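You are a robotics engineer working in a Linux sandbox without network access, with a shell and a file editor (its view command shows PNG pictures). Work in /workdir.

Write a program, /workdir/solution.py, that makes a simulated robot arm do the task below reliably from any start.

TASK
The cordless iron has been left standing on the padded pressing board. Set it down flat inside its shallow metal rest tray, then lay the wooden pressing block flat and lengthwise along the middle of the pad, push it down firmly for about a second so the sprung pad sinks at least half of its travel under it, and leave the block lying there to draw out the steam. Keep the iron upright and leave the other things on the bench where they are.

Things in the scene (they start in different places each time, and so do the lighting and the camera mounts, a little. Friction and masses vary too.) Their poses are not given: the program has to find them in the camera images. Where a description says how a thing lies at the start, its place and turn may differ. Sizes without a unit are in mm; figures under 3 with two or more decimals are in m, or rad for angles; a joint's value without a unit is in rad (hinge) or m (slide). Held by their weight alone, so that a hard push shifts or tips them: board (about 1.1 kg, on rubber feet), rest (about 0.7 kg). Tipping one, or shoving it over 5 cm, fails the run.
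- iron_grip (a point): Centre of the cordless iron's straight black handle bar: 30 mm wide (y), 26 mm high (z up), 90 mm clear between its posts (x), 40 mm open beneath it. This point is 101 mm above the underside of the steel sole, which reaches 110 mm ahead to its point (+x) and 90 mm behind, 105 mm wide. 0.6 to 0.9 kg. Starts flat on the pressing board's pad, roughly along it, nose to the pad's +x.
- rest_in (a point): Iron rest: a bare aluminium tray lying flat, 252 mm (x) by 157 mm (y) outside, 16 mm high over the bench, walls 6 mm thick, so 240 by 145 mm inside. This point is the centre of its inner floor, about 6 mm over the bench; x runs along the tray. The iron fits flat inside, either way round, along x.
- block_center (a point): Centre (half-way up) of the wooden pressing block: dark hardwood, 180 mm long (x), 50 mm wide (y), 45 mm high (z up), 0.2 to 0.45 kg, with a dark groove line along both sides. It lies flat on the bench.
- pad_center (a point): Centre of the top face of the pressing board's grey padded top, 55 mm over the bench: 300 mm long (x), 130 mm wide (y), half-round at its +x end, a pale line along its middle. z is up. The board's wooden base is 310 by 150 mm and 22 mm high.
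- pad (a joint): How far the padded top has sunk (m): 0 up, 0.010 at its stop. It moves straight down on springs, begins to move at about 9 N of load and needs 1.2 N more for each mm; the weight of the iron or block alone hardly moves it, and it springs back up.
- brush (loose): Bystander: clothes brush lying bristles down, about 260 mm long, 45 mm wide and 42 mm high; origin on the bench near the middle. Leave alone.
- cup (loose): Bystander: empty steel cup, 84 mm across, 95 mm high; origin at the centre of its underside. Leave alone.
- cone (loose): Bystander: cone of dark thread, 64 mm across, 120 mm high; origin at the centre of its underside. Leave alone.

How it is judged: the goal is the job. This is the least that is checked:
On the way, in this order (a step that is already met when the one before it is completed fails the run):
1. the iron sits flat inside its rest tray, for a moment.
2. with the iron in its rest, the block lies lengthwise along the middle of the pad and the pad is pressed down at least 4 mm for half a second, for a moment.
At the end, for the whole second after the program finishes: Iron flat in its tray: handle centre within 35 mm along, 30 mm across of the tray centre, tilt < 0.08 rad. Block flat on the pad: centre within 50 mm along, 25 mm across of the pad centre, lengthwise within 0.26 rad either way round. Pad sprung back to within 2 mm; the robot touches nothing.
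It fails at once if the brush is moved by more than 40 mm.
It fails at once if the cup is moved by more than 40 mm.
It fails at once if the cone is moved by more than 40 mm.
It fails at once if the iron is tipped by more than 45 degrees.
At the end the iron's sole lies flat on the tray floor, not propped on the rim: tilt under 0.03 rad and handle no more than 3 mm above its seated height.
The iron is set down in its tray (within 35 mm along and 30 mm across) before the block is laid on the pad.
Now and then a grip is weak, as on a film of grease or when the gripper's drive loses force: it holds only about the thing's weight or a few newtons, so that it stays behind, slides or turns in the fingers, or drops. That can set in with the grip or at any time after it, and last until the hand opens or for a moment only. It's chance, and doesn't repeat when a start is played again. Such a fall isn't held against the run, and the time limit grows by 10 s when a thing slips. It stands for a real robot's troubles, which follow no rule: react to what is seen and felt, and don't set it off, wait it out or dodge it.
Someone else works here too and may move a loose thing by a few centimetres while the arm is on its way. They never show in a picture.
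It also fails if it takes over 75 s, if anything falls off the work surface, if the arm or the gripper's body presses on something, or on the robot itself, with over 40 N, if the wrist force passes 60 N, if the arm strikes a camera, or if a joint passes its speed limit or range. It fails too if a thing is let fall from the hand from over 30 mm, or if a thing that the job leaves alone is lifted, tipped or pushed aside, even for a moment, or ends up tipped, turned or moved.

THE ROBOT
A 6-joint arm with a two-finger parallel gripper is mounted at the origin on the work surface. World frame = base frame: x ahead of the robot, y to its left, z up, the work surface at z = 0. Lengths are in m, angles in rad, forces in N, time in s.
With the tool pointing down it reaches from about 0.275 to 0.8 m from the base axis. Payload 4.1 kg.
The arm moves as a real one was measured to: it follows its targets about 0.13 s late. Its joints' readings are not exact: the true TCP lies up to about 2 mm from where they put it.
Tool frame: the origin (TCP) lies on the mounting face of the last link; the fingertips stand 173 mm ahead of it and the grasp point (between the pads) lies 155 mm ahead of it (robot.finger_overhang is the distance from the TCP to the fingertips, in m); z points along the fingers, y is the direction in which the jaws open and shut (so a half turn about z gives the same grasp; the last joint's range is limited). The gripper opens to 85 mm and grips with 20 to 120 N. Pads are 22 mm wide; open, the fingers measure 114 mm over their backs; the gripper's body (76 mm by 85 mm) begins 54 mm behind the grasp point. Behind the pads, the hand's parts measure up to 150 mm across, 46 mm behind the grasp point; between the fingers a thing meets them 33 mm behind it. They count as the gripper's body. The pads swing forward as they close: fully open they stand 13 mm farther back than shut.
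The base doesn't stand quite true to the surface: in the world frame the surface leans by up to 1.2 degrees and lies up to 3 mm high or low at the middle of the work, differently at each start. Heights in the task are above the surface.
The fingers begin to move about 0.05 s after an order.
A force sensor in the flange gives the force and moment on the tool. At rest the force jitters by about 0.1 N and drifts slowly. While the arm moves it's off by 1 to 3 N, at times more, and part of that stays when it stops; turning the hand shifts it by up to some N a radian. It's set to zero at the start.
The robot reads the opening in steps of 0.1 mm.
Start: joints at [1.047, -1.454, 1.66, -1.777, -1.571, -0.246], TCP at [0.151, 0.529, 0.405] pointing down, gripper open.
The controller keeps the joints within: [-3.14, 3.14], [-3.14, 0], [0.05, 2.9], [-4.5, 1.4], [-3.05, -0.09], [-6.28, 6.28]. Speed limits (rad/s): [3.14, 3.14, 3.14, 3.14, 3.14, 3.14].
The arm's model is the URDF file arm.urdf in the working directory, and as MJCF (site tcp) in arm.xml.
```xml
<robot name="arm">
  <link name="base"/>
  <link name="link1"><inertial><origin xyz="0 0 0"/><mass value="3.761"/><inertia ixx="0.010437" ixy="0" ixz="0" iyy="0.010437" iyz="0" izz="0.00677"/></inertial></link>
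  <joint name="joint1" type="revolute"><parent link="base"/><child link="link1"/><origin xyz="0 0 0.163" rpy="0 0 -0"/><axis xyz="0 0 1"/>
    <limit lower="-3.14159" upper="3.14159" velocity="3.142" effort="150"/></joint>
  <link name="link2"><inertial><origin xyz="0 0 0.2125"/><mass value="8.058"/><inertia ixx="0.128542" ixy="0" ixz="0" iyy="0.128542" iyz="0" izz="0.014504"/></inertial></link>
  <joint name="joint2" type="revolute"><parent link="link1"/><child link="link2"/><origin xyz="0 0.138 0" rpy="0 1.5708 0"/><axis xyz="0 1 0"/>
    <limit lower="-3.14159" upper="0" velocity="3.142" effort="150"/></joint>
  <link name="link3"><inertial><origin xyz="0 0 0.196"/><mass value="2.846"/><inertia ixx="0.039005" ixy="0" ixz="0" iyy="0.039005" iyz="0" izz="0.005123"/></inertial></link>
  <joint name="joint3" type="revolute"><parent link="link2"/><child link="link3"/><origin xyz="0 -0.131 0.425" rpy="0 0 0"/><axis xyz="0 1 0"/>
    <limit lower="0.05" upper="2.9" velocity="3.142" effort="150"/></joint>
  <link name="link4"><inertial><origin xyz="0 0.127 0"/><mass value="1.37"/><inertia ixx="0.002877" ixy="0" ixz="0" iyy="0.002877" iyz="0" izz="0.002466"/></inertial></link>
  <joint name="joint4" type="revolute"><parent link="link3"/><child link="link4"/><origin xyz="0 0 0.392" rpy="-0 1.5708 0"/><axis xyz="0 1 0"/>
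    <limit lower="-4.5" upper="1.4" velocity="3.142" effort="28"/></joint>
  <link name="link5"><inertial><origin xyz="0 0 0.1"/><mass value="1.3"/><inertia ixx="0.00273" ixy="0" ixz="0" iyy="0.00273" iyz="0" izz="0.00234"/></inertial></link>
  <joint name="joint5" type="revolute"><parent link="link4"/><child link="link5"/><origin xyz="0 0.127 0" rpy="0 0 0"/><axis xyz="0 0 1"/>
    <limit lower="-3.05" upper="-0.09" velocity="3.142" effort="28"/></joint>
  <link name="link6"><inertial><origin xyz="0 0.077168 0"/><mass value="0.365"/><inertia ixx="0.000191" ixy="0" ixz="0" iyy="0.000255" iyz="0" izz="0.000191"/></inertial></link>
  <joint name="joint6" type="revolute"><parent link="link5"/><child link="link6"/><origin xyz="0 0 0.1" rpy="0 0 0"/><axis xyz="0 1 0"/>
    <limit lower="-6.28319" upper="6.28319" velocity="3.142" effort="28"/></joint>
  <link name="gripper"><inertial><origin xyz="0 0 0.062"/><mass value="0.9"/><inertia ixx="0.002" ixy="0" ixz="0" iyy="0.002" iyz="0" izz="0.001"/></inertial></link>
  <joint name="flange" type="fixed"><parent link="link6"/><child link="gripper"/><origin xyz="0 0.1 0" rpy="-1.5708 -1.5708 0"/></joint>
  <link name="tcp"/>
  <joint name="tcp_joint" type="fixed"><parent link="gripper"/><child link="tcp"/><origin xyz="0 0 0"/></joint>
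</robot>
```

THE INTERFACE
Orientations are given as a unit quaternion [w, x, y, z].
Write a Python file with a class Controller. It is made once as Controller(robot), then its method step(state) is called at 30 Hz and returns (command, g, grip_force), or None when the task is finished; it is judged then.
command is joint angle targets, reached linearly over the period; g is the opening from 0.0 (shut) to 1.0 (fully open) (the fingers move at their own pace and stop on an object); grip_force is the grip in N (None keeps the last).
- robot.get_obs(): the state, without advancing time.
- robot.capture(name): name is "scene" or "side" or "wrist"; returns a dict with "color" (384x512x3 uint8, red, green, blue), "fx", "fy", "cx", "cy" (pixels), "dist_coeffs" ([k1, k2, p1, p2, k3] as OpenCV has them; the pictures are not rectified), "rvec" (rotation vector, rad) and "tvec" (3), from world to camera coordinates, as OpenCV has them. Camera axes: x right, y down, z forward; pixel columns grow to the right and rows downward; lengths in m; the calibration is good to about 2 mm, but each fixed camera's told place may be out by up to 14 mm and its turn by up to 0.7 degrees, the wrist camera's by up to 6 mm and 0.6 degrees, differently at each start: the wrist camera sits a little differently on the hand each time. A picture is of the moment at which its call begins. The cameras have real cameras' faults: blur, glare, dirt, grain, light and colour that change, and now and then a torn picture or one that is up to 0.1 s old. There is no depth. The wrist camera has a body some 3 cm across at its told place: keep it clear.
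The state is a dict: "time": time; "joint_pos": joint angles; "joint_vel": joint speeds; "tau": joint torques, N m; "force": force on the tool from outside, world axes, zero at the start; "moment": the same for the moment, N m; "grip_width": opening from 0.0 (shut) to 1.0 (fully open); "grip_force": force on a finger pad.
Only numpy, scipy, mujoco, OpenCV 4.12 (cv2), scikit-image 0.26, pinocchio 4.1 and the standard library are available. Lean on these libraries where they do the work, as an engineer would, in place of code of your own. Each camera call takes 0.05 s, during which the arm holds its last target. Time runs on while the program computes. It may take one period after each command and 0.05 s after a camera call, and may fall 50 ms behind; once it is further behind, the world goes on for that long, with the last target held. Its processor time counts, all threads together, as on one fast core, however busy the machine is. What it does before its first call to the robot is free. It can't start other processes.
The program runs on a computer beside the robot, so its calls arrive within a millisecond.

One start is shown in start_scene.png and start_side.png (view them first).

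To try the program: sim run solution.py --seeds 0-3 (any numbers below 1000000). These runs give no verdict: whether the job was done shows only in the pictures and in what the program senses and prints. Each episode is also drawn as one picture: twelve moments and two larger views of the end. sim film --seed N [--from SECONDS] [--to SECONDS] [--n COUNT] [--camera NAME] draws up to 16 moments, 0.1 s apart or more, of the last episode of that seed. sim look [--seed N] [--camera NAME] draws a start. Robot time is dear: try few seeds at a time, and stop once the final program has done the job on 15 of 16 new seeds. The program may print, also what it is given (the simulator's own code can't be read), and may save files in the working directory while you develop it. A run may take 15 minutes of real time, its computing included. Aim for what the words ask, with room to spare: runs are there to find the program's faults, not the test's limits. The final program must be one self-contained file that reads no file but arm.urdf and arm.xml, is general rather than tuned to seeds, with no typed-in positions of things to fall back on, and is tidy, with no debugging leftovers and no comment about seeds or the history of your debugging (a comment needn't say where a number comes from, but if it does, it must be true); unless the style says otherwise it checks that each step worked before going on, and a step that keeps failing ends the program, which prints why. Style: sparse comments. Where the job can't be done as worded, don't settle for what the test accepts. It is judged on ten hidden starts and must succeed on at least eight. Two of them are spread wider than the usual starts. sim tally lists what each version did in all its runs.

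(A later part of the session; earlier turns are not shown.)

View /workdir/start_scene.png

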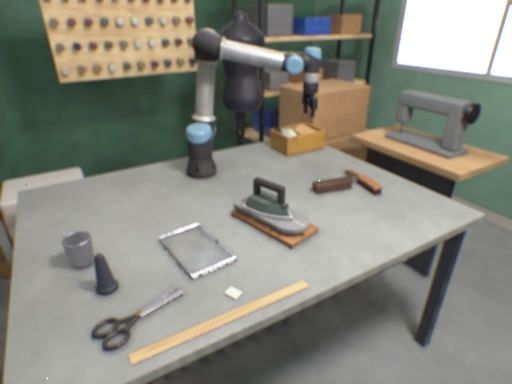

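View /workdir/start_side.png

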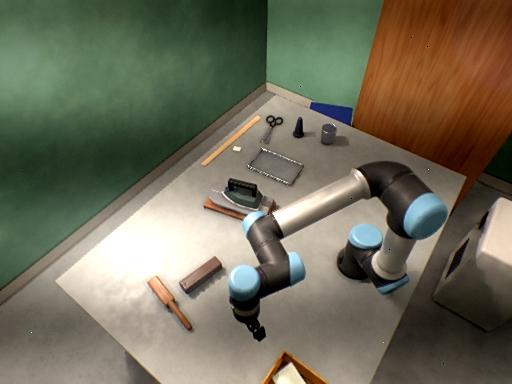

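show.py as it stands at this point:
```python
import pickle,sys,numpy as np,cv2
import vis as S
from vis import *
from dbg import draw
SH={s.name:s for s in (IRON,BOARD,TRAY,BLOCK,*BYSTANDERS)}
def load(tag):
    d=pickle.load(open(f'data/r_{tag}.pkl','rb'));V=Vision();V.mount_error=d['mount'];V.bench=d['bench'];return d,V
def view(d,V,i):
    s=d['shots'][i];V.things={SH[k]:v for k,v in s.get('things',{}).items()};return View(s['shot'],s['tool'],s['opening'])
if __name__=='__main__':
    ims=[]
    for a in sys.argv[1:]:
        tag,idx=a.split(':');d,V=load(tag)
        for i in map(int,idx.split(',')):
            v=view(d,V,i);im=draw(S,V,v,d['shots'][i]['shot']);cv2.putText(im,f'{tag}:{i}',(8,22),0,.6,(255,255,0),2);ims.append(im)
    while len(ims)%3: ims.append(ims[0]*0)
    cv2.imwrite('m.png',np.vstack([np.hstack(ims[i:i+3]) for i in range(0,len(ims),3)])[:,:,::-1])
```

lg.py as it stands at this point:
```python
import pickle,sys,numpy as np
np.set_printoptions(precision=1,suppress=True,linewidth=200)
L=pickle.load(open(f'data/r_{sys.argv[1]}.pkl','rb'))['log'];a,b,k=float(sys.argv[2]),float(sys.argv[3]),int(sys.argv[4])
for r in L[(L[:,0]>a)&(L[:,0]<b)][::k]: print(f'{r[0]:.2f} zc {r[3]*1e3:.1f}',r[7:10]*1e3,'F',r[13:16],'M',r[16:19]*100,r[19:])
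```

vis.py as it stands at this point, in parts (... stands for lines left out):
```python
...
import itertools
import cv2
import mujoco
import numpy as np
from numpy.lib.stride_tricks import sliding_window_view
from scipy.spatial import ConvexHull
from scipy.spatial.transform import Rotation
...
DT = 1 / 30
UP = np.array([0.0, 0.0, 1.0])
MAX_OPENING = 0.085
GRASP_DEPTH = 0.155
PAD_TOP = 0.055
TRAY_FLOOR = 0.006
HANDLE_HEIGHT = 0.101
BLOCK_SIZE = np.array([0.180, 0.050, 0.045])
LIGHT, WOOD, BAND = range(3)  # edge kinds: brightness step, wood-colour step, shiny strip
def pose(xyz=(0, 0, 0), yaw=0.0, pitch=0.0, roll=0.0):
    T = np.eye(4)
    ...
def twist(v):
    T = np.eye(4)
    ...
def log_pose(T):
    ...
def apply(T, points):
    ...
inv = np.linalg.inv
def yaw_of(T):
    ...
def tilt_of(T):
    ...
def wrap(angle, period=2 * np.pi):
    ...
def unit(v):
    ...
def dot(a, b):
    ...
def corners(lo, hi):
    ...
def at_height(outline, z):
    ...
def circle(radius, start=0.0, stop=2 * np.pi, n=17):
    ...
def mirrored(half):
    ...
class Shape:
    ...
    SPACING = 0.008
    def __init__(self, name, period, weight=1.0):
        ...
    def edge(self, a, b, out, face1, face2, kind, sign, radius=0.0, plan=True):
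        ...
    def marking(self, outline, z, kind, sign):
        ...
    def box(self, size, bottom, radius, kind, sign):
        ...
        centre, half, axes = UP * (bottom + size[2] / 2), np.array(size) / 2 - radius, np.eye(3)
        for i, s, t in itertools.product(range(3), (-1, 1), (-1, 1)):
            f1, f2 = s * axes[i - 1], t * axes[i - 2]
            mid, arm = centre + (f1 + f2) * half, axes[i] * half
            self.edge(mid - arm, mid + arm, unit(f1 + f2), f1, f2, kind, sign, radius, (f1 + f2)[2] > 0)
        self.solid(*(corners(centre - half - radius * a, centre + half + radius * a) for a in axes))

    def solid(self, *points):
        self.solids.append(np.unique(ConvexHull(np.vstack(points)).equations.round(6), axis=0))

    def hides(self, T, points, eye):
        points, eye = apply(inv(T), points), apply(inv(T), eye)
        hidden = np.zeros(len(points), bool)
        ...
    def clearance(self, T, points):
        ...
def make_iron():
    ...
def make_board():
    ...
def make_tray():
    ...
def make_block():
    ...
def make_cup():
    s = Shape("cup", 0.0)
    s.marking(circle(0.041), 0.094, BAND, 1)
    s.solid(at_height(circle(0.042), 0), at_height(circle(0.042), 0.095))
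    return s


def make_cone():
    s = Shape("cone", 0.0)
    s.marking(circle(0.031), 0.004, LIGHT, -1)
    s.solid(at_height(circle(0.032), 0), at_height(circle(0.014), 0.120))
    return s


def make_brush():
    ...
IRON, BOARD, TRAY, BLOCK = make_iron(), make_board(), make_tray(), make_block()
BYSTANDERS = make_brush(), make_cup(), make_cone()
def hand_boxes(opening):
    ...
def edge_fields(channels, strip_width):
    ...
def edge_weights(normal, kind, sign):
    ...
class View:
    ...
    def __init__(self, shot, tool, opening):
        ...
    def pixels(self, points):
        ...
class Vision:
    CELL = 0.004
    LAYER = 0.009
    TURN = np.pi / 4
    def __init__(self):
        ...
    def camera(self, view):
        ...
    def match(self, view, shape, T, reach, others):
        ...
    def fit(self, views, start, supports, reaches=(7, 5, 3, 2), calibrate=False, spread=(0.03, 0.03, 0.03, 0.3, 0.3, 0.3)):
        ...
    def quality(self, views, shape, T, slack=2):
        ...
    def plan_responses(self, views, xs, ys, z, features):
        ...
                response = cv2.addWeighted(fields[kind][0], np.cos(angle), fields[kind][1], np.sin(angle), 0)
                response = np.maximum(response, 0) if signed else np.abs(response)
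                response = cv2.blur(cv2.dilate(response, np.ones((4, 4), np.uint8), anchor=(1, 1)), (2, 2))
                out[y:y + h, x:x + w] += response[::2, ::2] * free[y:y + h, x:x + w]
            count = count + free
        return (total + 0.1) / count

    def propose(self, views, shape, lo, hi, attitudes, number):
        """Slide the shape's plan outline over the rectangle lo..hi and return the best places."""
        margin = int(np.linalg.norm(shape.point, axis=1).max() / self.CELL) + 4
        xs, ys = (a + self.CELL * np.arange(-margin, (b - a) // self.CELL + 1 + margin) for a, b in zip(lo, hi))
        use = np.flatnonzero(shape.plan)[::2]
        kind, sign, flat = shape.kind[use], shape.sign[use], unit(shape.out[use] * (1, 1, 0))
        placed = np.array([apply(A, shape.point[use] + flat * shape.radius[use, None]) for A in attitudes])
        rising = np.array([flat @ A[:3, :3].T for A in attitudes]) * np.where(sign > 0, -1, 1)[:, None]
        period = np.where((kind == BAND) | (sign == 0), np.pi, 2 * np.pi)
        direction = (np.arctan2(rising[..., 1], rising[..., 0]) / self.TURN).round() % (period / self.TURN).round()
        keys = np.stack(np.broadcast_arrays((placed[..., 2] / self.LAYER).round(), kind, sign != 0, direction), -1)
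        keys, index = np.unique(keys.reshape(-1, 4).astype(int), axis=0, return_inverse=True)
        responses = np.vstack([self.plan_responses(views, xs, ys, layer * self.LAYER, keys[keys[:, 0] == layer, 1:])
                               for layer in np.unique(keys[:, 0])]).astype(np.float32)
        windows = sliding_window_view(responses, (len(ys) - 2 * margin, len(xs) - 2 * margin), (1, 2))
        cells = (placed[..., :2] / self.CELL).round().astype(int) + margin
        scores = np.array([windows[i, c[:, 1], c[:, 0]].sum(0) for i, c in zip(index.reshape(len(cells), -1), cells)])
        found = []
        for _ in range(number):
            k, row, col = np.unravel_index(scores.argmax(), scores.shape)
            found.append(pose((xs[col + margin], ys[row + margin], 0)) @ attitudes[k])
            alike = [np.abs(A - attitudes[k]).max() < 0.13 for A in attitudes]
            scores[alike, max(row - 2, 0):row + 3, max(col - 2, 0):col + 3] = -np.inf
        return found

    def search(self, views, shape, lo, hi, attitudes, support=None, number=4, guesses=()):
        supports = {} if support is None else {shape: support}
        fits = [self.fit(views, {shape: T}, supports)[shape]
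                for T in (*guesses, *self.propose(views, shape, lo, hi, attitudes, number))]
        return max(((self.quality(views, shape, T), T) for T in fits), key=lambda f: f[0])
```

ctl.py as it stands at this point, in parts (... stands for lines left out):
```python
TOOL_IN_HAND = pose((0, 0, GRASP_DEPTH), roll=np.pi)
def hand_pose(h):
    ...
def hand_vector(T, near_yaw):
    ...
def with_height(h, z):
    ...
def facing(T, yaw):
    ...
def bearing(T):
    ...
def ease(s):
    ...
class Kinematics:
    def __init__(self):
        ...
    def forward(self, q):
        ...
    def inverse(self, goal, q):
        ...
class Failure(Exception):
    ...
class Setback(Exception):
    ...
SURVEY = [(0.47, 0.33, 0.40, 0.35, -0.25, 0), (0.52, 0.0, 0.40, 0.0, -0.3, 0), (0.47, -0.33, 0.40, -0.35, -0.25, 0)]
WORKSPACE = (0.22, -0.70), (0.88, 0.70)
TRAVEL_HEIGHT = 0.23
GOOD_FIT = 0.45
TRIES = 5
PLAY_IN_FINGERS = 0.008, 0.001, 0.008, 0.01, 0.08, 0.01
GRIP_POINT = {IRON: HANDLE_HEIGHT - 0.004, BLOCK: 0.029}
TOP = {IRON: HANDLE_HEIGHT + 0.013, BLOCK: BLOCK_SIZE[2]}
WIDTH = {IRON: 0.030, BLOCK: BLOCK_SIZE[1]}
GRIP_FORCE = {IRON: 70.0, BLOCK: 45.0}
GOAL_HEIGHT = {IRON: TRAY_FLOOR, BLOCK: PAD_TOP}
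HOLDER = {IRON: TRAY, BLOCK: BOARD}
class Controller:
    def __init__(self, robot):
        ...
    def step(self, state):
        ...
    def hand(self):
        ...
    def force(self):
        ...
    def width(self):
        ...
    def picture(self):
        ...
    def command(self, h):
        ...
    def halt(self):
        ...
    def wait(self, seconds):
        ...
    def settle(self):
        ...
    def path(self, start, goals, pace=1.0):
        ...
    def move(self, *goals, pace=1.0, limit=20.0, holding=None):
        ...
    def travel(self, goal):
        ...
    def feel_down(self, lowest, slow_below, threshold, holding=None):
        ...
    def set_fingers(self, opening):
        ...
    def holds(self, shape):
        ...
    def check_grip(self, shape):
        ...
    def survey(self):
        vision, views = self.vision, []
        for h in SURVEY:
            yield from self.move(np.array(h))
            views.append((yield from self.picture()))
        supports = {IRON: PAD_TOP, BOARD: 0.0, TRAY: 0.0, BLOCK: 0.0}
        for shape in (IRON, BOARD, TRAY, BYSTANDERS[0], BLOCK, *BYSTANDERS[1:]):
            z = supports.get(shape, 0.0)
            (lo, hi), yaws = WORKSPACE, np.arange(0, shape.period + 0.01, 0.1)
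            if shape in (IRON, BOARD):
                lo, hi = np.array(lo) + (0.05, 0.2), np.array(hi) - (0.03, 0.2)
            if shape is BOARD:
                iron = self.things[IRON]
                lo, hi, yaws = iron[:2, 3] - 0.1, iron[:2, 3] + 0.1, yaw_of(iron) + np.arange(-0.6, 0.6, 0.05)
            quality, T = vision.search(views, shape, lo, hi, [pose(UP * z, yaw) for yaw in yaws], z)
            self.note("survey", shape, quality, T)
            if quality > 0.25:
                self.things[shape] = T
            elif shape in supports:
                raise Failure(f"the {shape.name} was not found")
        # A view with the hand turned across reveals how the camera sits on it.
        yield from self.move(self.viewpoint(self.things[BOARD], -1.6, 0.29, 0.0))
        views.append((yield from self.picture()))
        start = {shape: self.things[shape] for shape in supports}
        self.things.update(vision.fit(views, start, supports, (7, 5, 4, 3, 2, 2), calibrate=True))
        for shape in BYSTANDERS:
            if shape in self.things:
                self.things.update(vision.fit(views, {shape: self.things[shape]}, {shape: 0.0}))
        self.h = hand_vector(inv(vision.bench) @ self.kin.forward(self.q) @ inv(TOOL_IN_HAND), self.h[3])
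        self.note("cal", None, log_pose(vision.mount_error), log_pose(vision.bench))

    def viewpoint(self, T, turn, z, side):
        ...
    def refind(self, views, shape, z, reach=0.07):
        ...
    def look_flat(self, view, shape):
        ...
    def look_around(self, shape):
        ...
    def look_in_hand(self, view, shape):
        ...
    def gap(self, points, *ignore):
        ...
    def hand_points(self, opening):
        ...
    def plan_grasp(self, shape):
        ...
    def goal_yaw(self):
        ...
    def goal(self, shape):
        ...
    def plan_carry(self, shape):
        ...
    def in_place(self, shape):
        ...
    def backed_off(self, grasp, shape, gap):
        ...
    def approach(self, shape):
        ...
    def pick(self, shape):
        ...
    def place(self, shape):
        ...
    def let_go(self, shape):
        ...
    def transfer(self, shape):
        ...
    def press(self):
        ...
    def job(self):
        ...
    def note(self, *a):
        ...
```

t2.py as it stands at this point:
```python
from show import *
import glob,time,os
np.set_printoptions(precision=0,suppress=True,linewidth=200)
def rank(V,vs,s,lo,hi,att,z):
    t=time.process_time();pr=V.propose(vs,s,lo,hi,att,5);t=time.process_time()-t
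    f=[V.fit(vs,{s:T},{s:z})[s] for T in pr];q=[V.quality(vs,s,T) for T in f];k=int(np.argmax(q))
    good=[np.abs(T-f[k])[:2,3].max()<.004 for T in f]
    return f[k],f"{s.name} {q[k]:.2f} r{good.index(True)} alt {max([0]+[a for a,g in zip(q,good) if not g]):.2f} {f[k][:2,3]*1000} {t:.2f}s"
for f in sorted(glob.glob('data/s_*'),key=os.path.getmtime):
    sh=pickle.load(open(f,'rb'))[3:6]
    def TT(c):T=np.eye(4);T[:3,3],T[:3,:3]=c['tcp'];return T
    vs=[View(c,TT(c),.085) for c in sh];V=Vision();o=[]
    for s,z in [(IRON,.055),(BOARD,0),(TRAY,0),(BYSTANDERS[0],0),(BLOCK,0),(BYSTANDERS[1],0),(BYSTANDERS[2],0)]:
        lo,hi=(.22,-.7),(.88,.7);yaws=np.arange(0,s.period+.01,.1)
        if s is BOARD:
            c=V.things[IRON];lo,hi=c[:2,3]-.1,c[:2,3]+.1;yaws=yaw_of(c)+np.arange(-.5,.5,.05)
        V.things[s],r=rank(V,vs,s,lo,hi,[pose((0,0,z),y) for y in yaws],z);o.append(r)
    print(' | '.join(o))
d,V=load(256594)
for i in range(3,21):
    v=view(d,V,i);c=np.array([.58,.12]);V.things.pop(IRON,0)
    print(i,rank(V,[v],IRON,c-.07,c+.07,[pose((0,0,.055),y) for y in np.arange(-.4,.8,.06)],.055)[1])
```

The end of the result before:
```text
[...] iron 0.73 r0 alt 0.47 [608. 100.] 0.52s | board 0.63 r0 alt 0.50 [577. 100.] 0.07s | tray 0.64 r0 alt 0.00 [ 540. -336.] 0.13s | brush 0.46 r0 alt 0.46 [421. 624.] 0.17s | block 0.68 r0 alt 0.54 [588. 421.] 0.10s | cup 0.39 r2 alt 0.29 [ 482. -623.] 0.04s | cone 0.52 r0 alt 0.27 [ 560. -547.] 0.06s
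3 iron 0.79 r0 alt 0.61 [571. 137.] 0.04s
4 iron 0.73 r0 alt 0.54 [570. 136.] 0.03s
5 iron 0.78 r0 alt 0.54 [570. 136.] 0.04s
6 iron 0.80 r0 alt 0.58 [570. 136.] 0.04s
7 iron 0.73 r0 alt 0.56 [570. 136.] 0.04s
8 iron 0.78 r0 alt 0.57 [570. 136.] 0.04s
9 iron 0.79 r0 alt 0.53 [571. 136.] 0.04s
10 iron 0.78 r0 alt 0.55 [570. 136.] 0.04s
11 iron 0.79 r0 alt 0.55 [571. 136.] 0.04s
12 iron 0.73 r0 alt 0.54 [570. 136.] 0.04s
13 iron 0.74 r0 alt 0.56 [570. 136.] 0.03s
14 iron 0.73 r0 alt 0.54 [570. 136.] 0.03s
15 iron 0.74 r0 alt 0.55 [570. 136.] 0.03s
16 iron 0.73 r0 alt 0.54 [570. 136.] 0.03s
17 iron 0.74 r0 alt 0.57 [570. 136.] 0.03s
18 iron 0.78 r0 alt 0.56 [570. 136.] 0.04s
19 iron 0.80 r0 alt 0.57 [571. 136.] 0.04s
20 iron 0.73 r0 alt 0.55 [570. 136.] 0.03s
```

```bash
cd /workdir; python - <<'E'
s=open('vis.py').read()
s=s.replace('''    def solid(self, *points):''','''    def frustum(self, low_radius, high_radius, height, kind, sign):
        """The silhouette of an upright round body."""
        low, high = at_height(circle(low_radius), 0), at_height(circle(high_radius), height)
        faces = unit(np.cross(np.diff(low, axis=0), (high - low)[:-1]))
        for i, face in enumerate(faces):
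            self.edge(low[i], high[i], unit(face + faces[i - 1]), face, faces[i - 1], kind, sign, plan=False)
            self.edge(low[i], low[i + 1], unit(face - UP), face, -UP, kind, sign)
        self.solid(low, high)

    def solid(self, *points):''')
s=s.replace("    s.solid(at_height(circle(0.042), 0), at_height(circle(0.042), 0.095))\n","    s.frustum(0.042, 0.042, 0.095, LIGHT, 0)\n")
s=s.replace("""    s.marking(circle(0.031), 0.004, LIGHT, -1)
    s.solid(at_height(circle(0.032), 0), at_height(circle(0.014), 0.120))
""","""    s.marking(circle(0.011, n=9), 0.119, LIGHT, -1)
    s.frustum(0.032, 0.012, 0.120, LIGHT, -1)
""")
s=s.replace("def propose(self, views, shape, lo, hi, attitudes, number):","def propose(self, views, shape, lo, hi, attitudes, number, avoid=()):")
s=s.replace("        found = []\n","""        taken = np.zeros(scores.shape[1:], np.uint8)
        for other in avoid:
            outline = (apply(self.things[other], other.point)[:, :2] - lo) / self.CELL
            cv2.fillConvexPoly(taken, cv2.convexHull(outline.astype(np.int32)), 1)
        scores[:, cv2.dilate(taken, np.ones((9, 9), np.uint8)) > 0] = -np.inf
        found = []
""")
s=s.replace("number=4, guesses=()):","number=4, guesses=(), avoid=()):").replace("attitudes, number))]","attitudes, number, avoid))]")
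open('vis.py','w').write(s)
s=open('ctl.py').read()
s=s.replace("""            quality, T = vision.search(views, shape, lo, hi, [pose(UP * z, yaw) for yaw in yaws], z)
""","""            attitudes = [pose(UP * z, yaw) for yaw in yaws]
            quality, T = vision.search(views, shape, lo, hi, attitudes, z, avoid=() if shape is BOARD else self.things)
""")
open('ctl.py','w').write(s)
E
sed -i 's/V.propose(vs,s,lo,hi,att,5)/V.propose(vs,s,lo,hi,att,5,() if s in (BOARD,IRON) else V.things)/' t2.py;  OMP_NUM_THREADS=1 python t2.py | head -8 | cut -d'|' -f4-
cat vis.py ctl.py hook.py > dev.py; sim run dev.py --seeds 0-1
```

```text
 brush 0.58 r0 alt 0.39 [460. 600.] 0.19s | block 0.63 r0 alt 0.58 [451. 343.] 0.09s | cup 0.35 r0 alt 0.33 [ 469. -544.] 0.09s | cone 0.58 r0 alt 0.36 [ 631. -584.] 0.11s
 brush 0.57 r0 alt 0.37 [451. 608.] 0.17s | block 0.74 r0 alt 0.59 [ 481. -319.] 0.10s | cup 0.47 r0 alt 0.30 [ 476. -555.] 0.09s | cone 0.56 r0 alt 0.28 [ 587. -524.] 0.11s
 brush 0.56 r0 alt 0.42 [480. 626.] 0.19s | block 0.76 r0 alt 0.54 [566. 258.] 0.10s | cup 0.48 r3 alt 0.45 [ 469. -674.] 0.09s | cone 0.53 r0 alt 0.18 [ 550. -523.] 0.11s
 brush 0.53 r0 alt 0.36 [493. 602.] 0.18s | block 0.50 r0 alt 0.29 [561. 380.] 0.10s | cup 0.29 r1 alt 0.27 [ 399. -584.] 0.09s | cone 0.55 r0 alt 0.27 [ 586. -574.] 0.11s
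 brush 0.57 r0 alt 0.42 [545. 606.] 0.17s | block 0.81 r0 alt 0.57 [ 483. -382.] 0.09s | cup 0.39 r0 alt 0.39 [ 470. -602.] 0.09s | cone 0.47 r0 alt 0.33 [ 604. -588.] 0.11s
 brush 0.54 r0 alt 0.49 [456. 630.] 0.19s | block 0.77 r0 alt 0.61 [523. 309.] 0.10s | cup 0.36 r4 alt 0.34 [ 477. -564.] 0.09s | cone 0.50 r0 alt 0.30 [ 570. -599.] 0.11s
 brush 0.55 r0 alt 0.43 [501. 612.] 0.20s | block 0.70 r0 alt 0.53 [ 546. -422.] 0.10s | cup 0.36 r3 alt 0.32 [ 452. -556.] 0.09s | cone 0.53 r0 alt 0.37 [ 603. -559.] 0.11s
 brush 0.46 r0 alt 0.46 [421. 624.] 0.19s | block 0.68 r0 alt 0.54 [588. 421.] 0.11s | cup 0.46 r2 alt 0.41 [ 482. -687.] 0.10s | cone 0.57 r0 alt 0.30 [ 561. -550.] 0.12s
seed 0: ran (39.94 s, 1.16 s of it while the program computed)
  peaks (forces smoothed over 0.04 s; joint_speed as a share of its limit): {'wrist_N': 15.62, 'joint_speed': 0.82}
  printed:
    tag 243834
    4.2 v2 survey iron 0.707 [ 585.7  -66.7   57.4 -275.7   -0.8   -0.9]
    4.2 v2 survey board 0.754 [ 579.6  -63.5    1.2 -229.3   -0.4   -1. ]
    4.2 v2 survey tray 0.630 [ 545.2 -409.8   -0.1 2743.7   -0.1    0.7]
    4.2 v2 survey brush 0.598 [ 460.4  599.5   -0.  -354.2    0.     0. ]
    4.2 v2 survey block 0.638 [ 451.2  342.8    0.1 2074.7   -0.1    0.4]
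    4.2 v2 survey cup 0.392 [ 468.5 -543.7   -0.1  123.4   -0.2   -0.7]
    4.2 v2 survey cone 0.615 [ 631.1 -583.9   -0.    29.    -0.9   -0.4]
    6.5 v3 cal [-3.3 -2.  -0.7  4.   9.7  6.8] [ 0.   0.   1.7  6.6 -3.5 -0. ]
    8.3 v4 refind iron 0.756 [ 589.4  -68.    55.1 -284.7    0.3    1.4]
    8.3 v4 free iron 0.755 [ 589.6  -68.    55.  -284.8   -3.2    2.8]
    9.2 v5 refind iron 0.738 [ 589.2  -67.9   55.1 -283.9   -0.2    1.7]
    9.2 v5 free iron 0.738 [ 589.4  -67.9   54.9 -283.9   -3.4    2.6]
    10.8 v5 grip iron 0.029 [ -0.1   0.  -97.1   0.1   0.3  -0. ]
    11.5 v6 inhand iron 0.697 [  0.    0.7 -97.4  -1.4  -5.2  -3.3]
    12.9 v7 inhand iron 0.584 [  0.2   0.6 -96.5  -1.3  -6.5  -3.1]
    12.9 v7 refind tray 0.630 [ 547.  -414.6   -0.2 2742.1   -0.3    0. ]
    15.2 v7 down iron 1.000 [ 538.2 -409.4    5.7 -405.6    1.     0. ]
    16.5 v8 refind iron 0.635 [ 539.9 -410.7    5.8 -404.2   -1.3   -0.4]
    16.5 v8 free iron 0.632 [ 540.  -410.9    4.8 -403.1  -16.2   -2.7]
    16.5 v8 place iron 0.000 [    8.3     0.3     5.9 -3140.3    -1.2     0.2]
    19.0 v9 refind block 0.726 [ 457.1  342.2   -0.1 2068.7   -0.1    0. ]
    19.0 v9 free block 0.756 [ 456.   343.5   -2.3 2068.7  -40.6    9. ]
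    19.9 v10 refind block 0.739 [ 457.3  341.7   -0.5 2068.8    0.3    0. ]
    19.9 v10 free block 0.767 [ 455.2  340.3   -1.6 2069.    16.3   67.9]
    19.9 s: the block does not lie as expected
    23.5 v12 refind board 0.743 [ 582.2  -65.1    0.  -239.5    0.5   -0. ]
    23.5 v12 refind tray 0.000 [ 547.6 -413.7   -0.  2736.     0.     0. ]
    23.5 v12 around block 0.829 [  454.8   342.2    -1.8 -1070.3     5.1   -54.8]
    23.5 v12 place block 0.000 [-220.4  365.4   -1.9 -830.7    4.8  -54.4]
    27.4 v13 grip block 0.051 [ -0.   -0.3 -29.6  -0.    0.1  -1.3]
    28.2 v14 inhand block 0.596 [  1.3   0.4 -31.2   2.1 -36.8  -4.2]
    29.9 v15 inhand block 0.604 [  1.1   0.2 -30.6   1.7 -32.1  -4. ]
    29.9 v15 refind board 0.386 [ 524.9  -20.8   -0.  -232.1    0.1   -0. ]
    31.4 v15 down block 1.000 [ 582.2  -65.1   54.3 -239.6    0.6   -0.1]
    32.8 v16 refind block 0.753 [ 581.5  -64.6   54.4 -231.    -0.6   -0. ]
    32.8 v16 free block 0.792 [ 581.1  -65.    52.1 -231.2    9.7  -13.2]
    32.8 v16 place block 0.000 [-0.8  0.3 54.3  8.5 -1.  -0. ]
    37.0 v16 press [ 8.  -0.7] [14.7 15.5]
    38.6 v17 refind block 0.753 [ 582.6  -64.9   54.6 -229.9   -0.4    0. ]
    38.6 v17 free block 0.771 [ 581.5  -63.8   51.4 -230.3   25.6   20.6]
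    38.6 v17 place block 0.000 [ 0.3  0.3 54.6  9.6 -0.9  0. ]
    Done after 38.6 s
seed 1: ran (33.67 s, 0.97 s of it while the program computed)
  peaks (forces smoothed over 0.04 s; joint_speed as a share of its limit): {'wrist_N': 15.58, 'joint_speed': 0.82}
  printed:
    tag 256594
    4.2 v2 survey iron 0.848 [568.2 140.6  55.2 216.9   2.8   1.3]
    4.2 v2 survey board 0.780 [590.5 147.8   0.2 229.7   3.3  -0.3]
    4.2 v2 survey tray 0.752 [526.1 405.5   0.3  31.    0.2  -0.8]
    4.2 v2 survey brush 0.571 [451.1 607.9   0.  120.6  -0.1   0. ]
    4.2 v2 survey block 0.730 [ 480.4 -318.7   -0.1  337.2    0.     0.5]
    4.2 v2 survey cup 0.486 [ 476.3 -556.3   -0.1   14.7   -0.1   -0.3]
    4.2 v2 survey cone 0.560 [ 587.  -523.9   -0.    13.9    0.4   -0.6]
    6.3 v3 cal [ 3.9 -1.2  1.7  4.6  2.   3.1] [-0.   0.   3.4  3.3 11.3 -0. ]
    8.2 v4 refind iron 0.727 [570.4 136.   55.1 215.7   0.9   1.3]
    8.2 v4 free iron 0.737 [570.2 136.   55.7 215.6   8.5   3.4]
    9.1 v5 refind iron 0.740 [570.  135.9  55.3 214.2   0.1   1.2]
    9.1 v5 free iron 0.750 [569.9 135.8  56.3 215.    1.7   2.6]
    10.7 v5 grip iron 0.029 [ -0.    0.1 -97.1   0.1   0.2   0.1]
    11.5 v6 inhand iron 0.723 [ -0.3   0.4 -95.9  -0.8   3.1   1.5]
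    12.8 v7 inhand iron 0.667 [ -0.5   0.2 -93.8  -0.6   6.6   1.3]
    12.8 v7 refind tray 0.643 [527.9 404.1  -0.1  15.6   0.1   0. ]
    15.0 v7 down iron 1.000 [521.4 400.8   8.8  31.3   1.7  -1.1]
    16.3 v8 refind iron 0.776 [521.6 401.3   6.   35.4   0.6  -0.1]
    16.3 v8 free iron 0.776 [521.5 401.3   6.   35.2   3.6  -0.5]
    16.3 v8 place iron 0.000 [-10.3   0.2   5.9   4.1   0.5   0.3]
    18.8 v9 refind block 0.759 [ 480.7 -324.5   -0.1  332.2    0.    -0.1]
    18.8 v9 free block 0.771 [ 479.6 -325.    -2.2  333.4   27.    -4.7]
    19.7 v10 refind block 0.700 [ 480.6 -324.5   -0.5  333.4   -0.1   -0.1]
    19.7 v10 free block 0.744 [ 480.3 -324.5   -1.9  333.4    0.9    0.6]
    21.2 v10 grip block 0.049 [ -0.1   0.2 -29.2   0.    0.2   0.6]
    21.9 v11 inhand block 0.546 [ -1.1   0.6 -28.5  -0.9  16.9  -0.9]
    23.6 v12 inhand block 0.551 [ -0.7   0.5 -29.2   0.1   5.   -0.6]
    23.6 v12 refind board 0.400 [541.6 108.2  -0.  228.9  -0.1   0. ]
    25.4 v12 down block 1.000 [594.8 142.9  52.2 228.    1.4  -0.4]
    26.7 v13 refind block 0.721 [595.3 143.1  54.4 225.4  -0.5  -0.1]
    26.7 v13 free block 0.770 [594.2 143.7  51.6 226.4  23.1  17.8]
    26.7 v13 place block 0.000 [ 0.4  0.1 54.6 -2.6 -1.4  0.5]
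    30.7 v13 press [7.8 1.7] [15.  15.6]
    32.4 v14 refind block 0.730 [595.7 143.2  54.5 225.3  -0.4  -0. ]
    32.4 v14 free block 0.774 [594.4 143.9  51.4 226.3  24.2  24.1]
    32.4 v14 place block 0.000 [ 0.8  0.1 54.7 -2.7 -1.4  0.5]
    Done after 32.4 s
seed 0 drawn, picture: /workdir/pics/film_16_0.png
seed 1 drawn, picture: /workdir/pics/film_16_1.png
2 run
```

View /workdir/pics/film_16_0.png

```bash
cd /workdir; python show.py 243834:2,7,9,10,14,15,16 256594:2,7,10,11,12; python lg.py 243834 30.5 38 4
```

View /workdir/m.png

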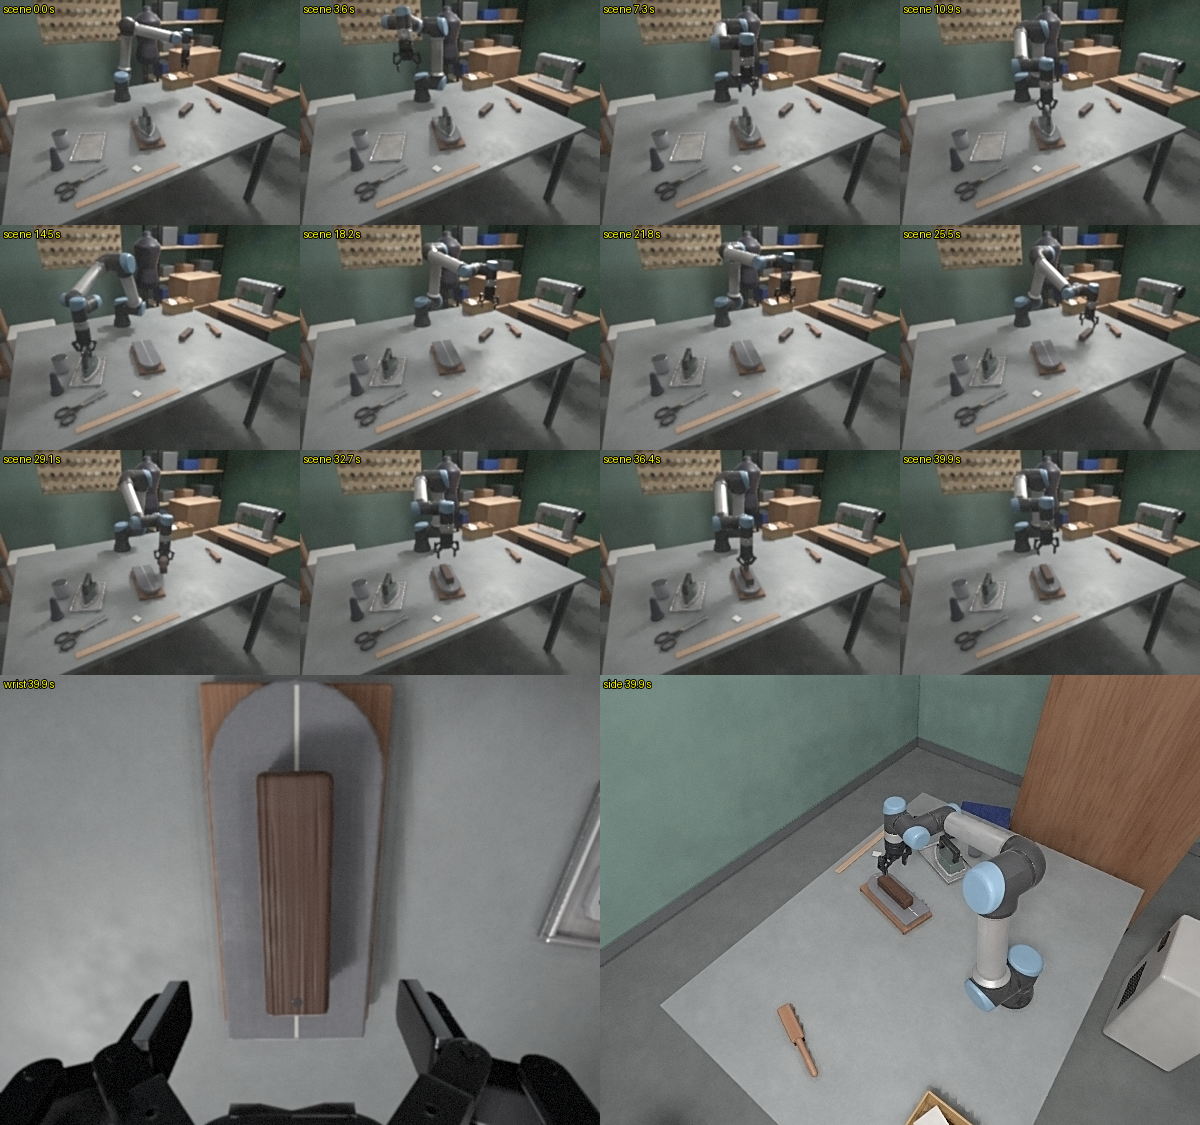

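```text
30.51 zc 95.1 [581.8 -65.3  98.1] F [ 5.8 -8.5 -4.2] M [-33.2 -28.1  -8.8] [50.5 46.4]
30.64 zc 93.1 [581.8 -65.3  94.8] F [ 5.5 -8.4 -4.1] M [-32.5 -28.1  -7.9] [50.5 46.4]
30.77 zc 91.5 [581.8 -65.3  92.7] F [ 5.9 -8.1 -3.6] M [-33.1 -28.2  -8.5] [50.5 46.4]
30.91 zc 89.9 [581.8 -65.3  91.1] F [ 5.6 -8.9 -3.3] M [-34.  -28.2  -8.1] [50.5 46.4]
31.04 zc 88.3 [581.8 -65.3  89.5] F [ 6.1 -8.9 -4.1] M [-34.6 -28.9  -8.8] [50.5 46.4]
31.18 zc 86.7 [581.8 -65.3  87.9] F [ 6.4 -8.2 -3.9] M [-33.1 -30.2  -9. ] [50.5 46.4]
31.31 zc 85.1 [581.8 -65.3  86.3] F [ 6.7 -8.4 -3.4] M [-40.6 -34.7 -11. ] [50.5 46.3]
31.44 zc 83.5 [582.  -65.4  84.9] F [ 5.5 -8.9 -0.6] M [-52.8 -37.4 -12.9] [50.5 46. ]
31.57 zc 84.9 [581.9 -65.4  84.5] F [ 5.5 -8.8  0.1] M [-32.5 -24.1  -8.4] [61.2  0. ]
31.71 zc 84.9 [582.  -65.4  84.9] F [ 5.7 -8.5 -0.1] M [-31.9 -25.4  -8.3] [74.9  0. ]
31.84 zc 86.5 [581.9 -65.4  84.9] F [ 5.7 -8.5 -0.2] M [-32.3 -25.6  -8.6] [75.  0.]
31.98 zc 111.8 [581.8 -65.4  89.9] F [ 5.3 -8.4 -2.4] M [-32.1 -25.2  -8.2] [75.  0.]
32.11 zc 157.3 [582.9 -65.8 117.6] F [ 5.7 -8.2 -1.9] M [-33.6 -25.4  -8.5] [75.  0.]
32.24 zc 186.2 [584.9 -66.5 158.8] F [ 6.1 -8.4 -0.3] M [-33.3 -25.9  -8.8] [75.  0.]
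32.38 zc 188.9 [585.5 -66.7 183.5] F [ 6.2 -8.9  1.3] M [-32.9 -25.9  -9.1] [75.  0.]
32.51 zc 188.9 [585.3 -66.6 188.3] F [ 5.8 -8.5 -1. ] M [-34.2 -23.5  -8.8] [84.9  0. ]
32.79 zc 188.6 [585.2 -66.6 188.9] F [ 5.6 -9.3 -0.4] M [-34.8 -24.6  -8.4] [85.  0.]
32.92 zc 169.6 [585.2 -66.5 186. ] F [ 5.9 -9.1  1.2] M [-34.6 -26.7  -8.5] [70.6  0. ]
33.06 zc 144.8 [583.7 -65.8 166. ] F [ 5.9 -8.5  0.3] M [-32.  -23.4  -8.7] [51.3  0. ]
33.19 zc 142.8 [581.6 -64.7 147. ] F [ 6.6 -8.2 -0.8] M [-29.  -18.6  -8.3] [30.7  0. ]
33.33 zc 142.8 [581.5 -64.6 143.3] F [ 6.8 -8.2 -0. ] M [-28.1 -22.7  -9.6] [9.6 0. ]
33.46 zc 142.8 [581.5 -64.6 142.8] F [ 6.4 -8.   0.3] M [-29.1 -22.2  -9.6] [0. 0.]
33.59 zc 141.8 [581.5 -64.6 142.8] F [ 6.4 -8.   0.4] M [-29.4 -21.1  -9.4] [0. 0.]
33.73 zc 135.8 [581.6 -64.6 140.9] F [ 5.6 -7.9  0.8] M [-28.3 -19.9  -9. ] [0. 0.]
33.86 zc 129.7 [581.5 -64.6 135.1] F [ 6.2 -8.8  0.6] M [-30.  -19.2  -8.9] [0. 0.]
33.99 zc 126.2 [581.5 -64.6 129.6] F [ 6.3 -9.  -0.4] M [-31.6 -20.3  -9.3] [0. 0.]
34.12 zc 124.3 [581.5 -64.6 126.2] F [ 5.9 -8.5  0.4] M [-29.9 -19.8  -9.4] [0. 0.]
34.26 zc 122.7 [581.5 -64.6 124.2] F [ 6.  -8.9  0.5] M [-30.4 -21.7  -9.1] [0. 0.]
34.39 zc 121.1 [581.5 -64.6 122.6] F [ 6.2 -8.9 -0.1] M [-31.4 -22.2  -9.9] [0. 0.]
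34.52 zc 119.5 [581.5 -64.6 121. ] F [ 6.  -8.3  1. ] M [-29.1 -20.7  -9.3] [0. 0.]
34.66 zc 117.9 [581.5 -64.6 119.4] F [ 5.9 -7.8  0.9] M [-27.7 -21.3  -9. ] [0. 0.]
34.79 zc 116.3 [581.5 -64.6 117.8] F [ 6.3 -8.3  0.4] M [-30.7 -21.4  -9.8] [0. 0.]
34.92 zc 116.4 [581.5 -64.6 116.6] F [ 4.5 -8.1  5.4] M [-11.9  37.4  -8.6] [0.  2.9]
35.06 zc 115.1 [581.6 -64.6 116.4] F [ 3.7 -7.9  6.2] M [-8.1 50.6 -8.3] [0.  3.1]
35.19 zc 113.7 [581.7 -64.6 115.4] F [ 3.  -7.7  7.4] M [-4.4 62.6 -8.1] [0.  3.7]
35.33 zc 112.4 [581.7 -64.7 114.2] F [ 2.4 -7.7  9.2] M [-1.  72.9 -8.4] [0.  4.4]
35.46 zc 111.1 [581.7 -64.7 113. ] F [ 1.9 -7.7 10.5] M [ 2.  82.7 -9. ] [0.  5.1]
35.59 zc 109.7 [581.8 -64.7 111.7] F [ 1.7 -8.  12.1] M [ 4.1 92.5 -8.6] [0.  5.9]
35.73 zc 108.4 [581.8 -64.7 110.5] F [ 1.7 -7.  13.6] M [  9.4 103.1  -8.2] [0.  6.6]
35.86 zc 108.1 [581.9 -64.7 109.4] F [ 0.3 -7.3 14.6] M [ 12.4 114.1  -7.8] [0.  7.2]
35.99 zc 108.1 [581.9 -64.7 109.1] F [ 0.3 -7.2 15.4] M [ 14.  121.3  -8.2] [0.  7.3]
36.12 zc 108.1 [581.9 -64.7 109.1] F [ 0.6 -7.4 15.5] M [ 14.3 122.5  -8. ] [0.  7.3]
36.26 zc 108.1 [581.9 -64.7 109.1] F [ 0.2 -7.2 15.4] M [ 14.8 122.6  -8.3] [0.  7.3]
36.39 zc 108.1 [581.9 -64.7 109.1] F [ 0.7 -7.3 15.5] M [ 14.7 123.   -8.3] [0.  7.3]
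36.52 zc 108.1 [581.9 -64.7 109.1] F [ 0.4 -7.2 15.6] M [ 15.  122.   -7.9] [0.  7.3]
36.66 zc 108.1 [581.9 -64.7 109.1] F [ 0.5 -7.3 15.5] M [ 15.8 122.6  -8. ] [0.  7.3]
36.79 zc 108.1 [581.9 -64.7 109.1] F [ 0.6 -7.  15.6] M [ 15.5 122.2  -8.6] [0.  7.3]
36.92 zc 108.1 [581.9 -64.7 109.1] F [ 0.4 -7.2 15.5] M [ 15.8 122.8  -8.4] [0.  7.3]
37.06 zc 109.9 [581.9 -64.7 109.2] F [ 1.  -7.2 15. ] M [ 13.3 113.2  -8. ] [0.  7.2]
37.19 zc 124.9 [581.8 -64.7 112.8] F [ 6.1 -9.1  7.5] M [-23.6  -6.7  -9.3] [0.  4.2]
37.33 zc 153.8 [581.4 -64.6 128.5] F [ 7.  -8.4 -1.5] M [-29.6 -21.   -9.8] [0. 0.]
37.46 zc 184.6 [581.7 -64.7 156.6] F [ 5.6 -9.5 -1. ] M [-31.9 -20.2  -9.4] [0. 0.]
37.59 zc 203.8 [581.9 -64.7 185.3] F [ 6.4 -8.6 -0.4] M [-30.9 -21.1  -9.9] [0. 0.]
37.73 zc 207.8 [581.8 -64.7 202.6] F [ 6.2 -9.1  1.1] M [-31.  -20.2  -9.4] [0. 0.]
37.86 zc 207.8 [581.6 -64.6 207.2] F [ 5.7 -8.4 -0.2] M [-30.4 -20.6  -9.3] [5.9 0. ]
37.99 zc 207.8 [581.5 -64.6 207.7] F [ 6.1 -8.2 -0.7] M [-29.5 -19.7  -9.6] [25.7  0. ]
```

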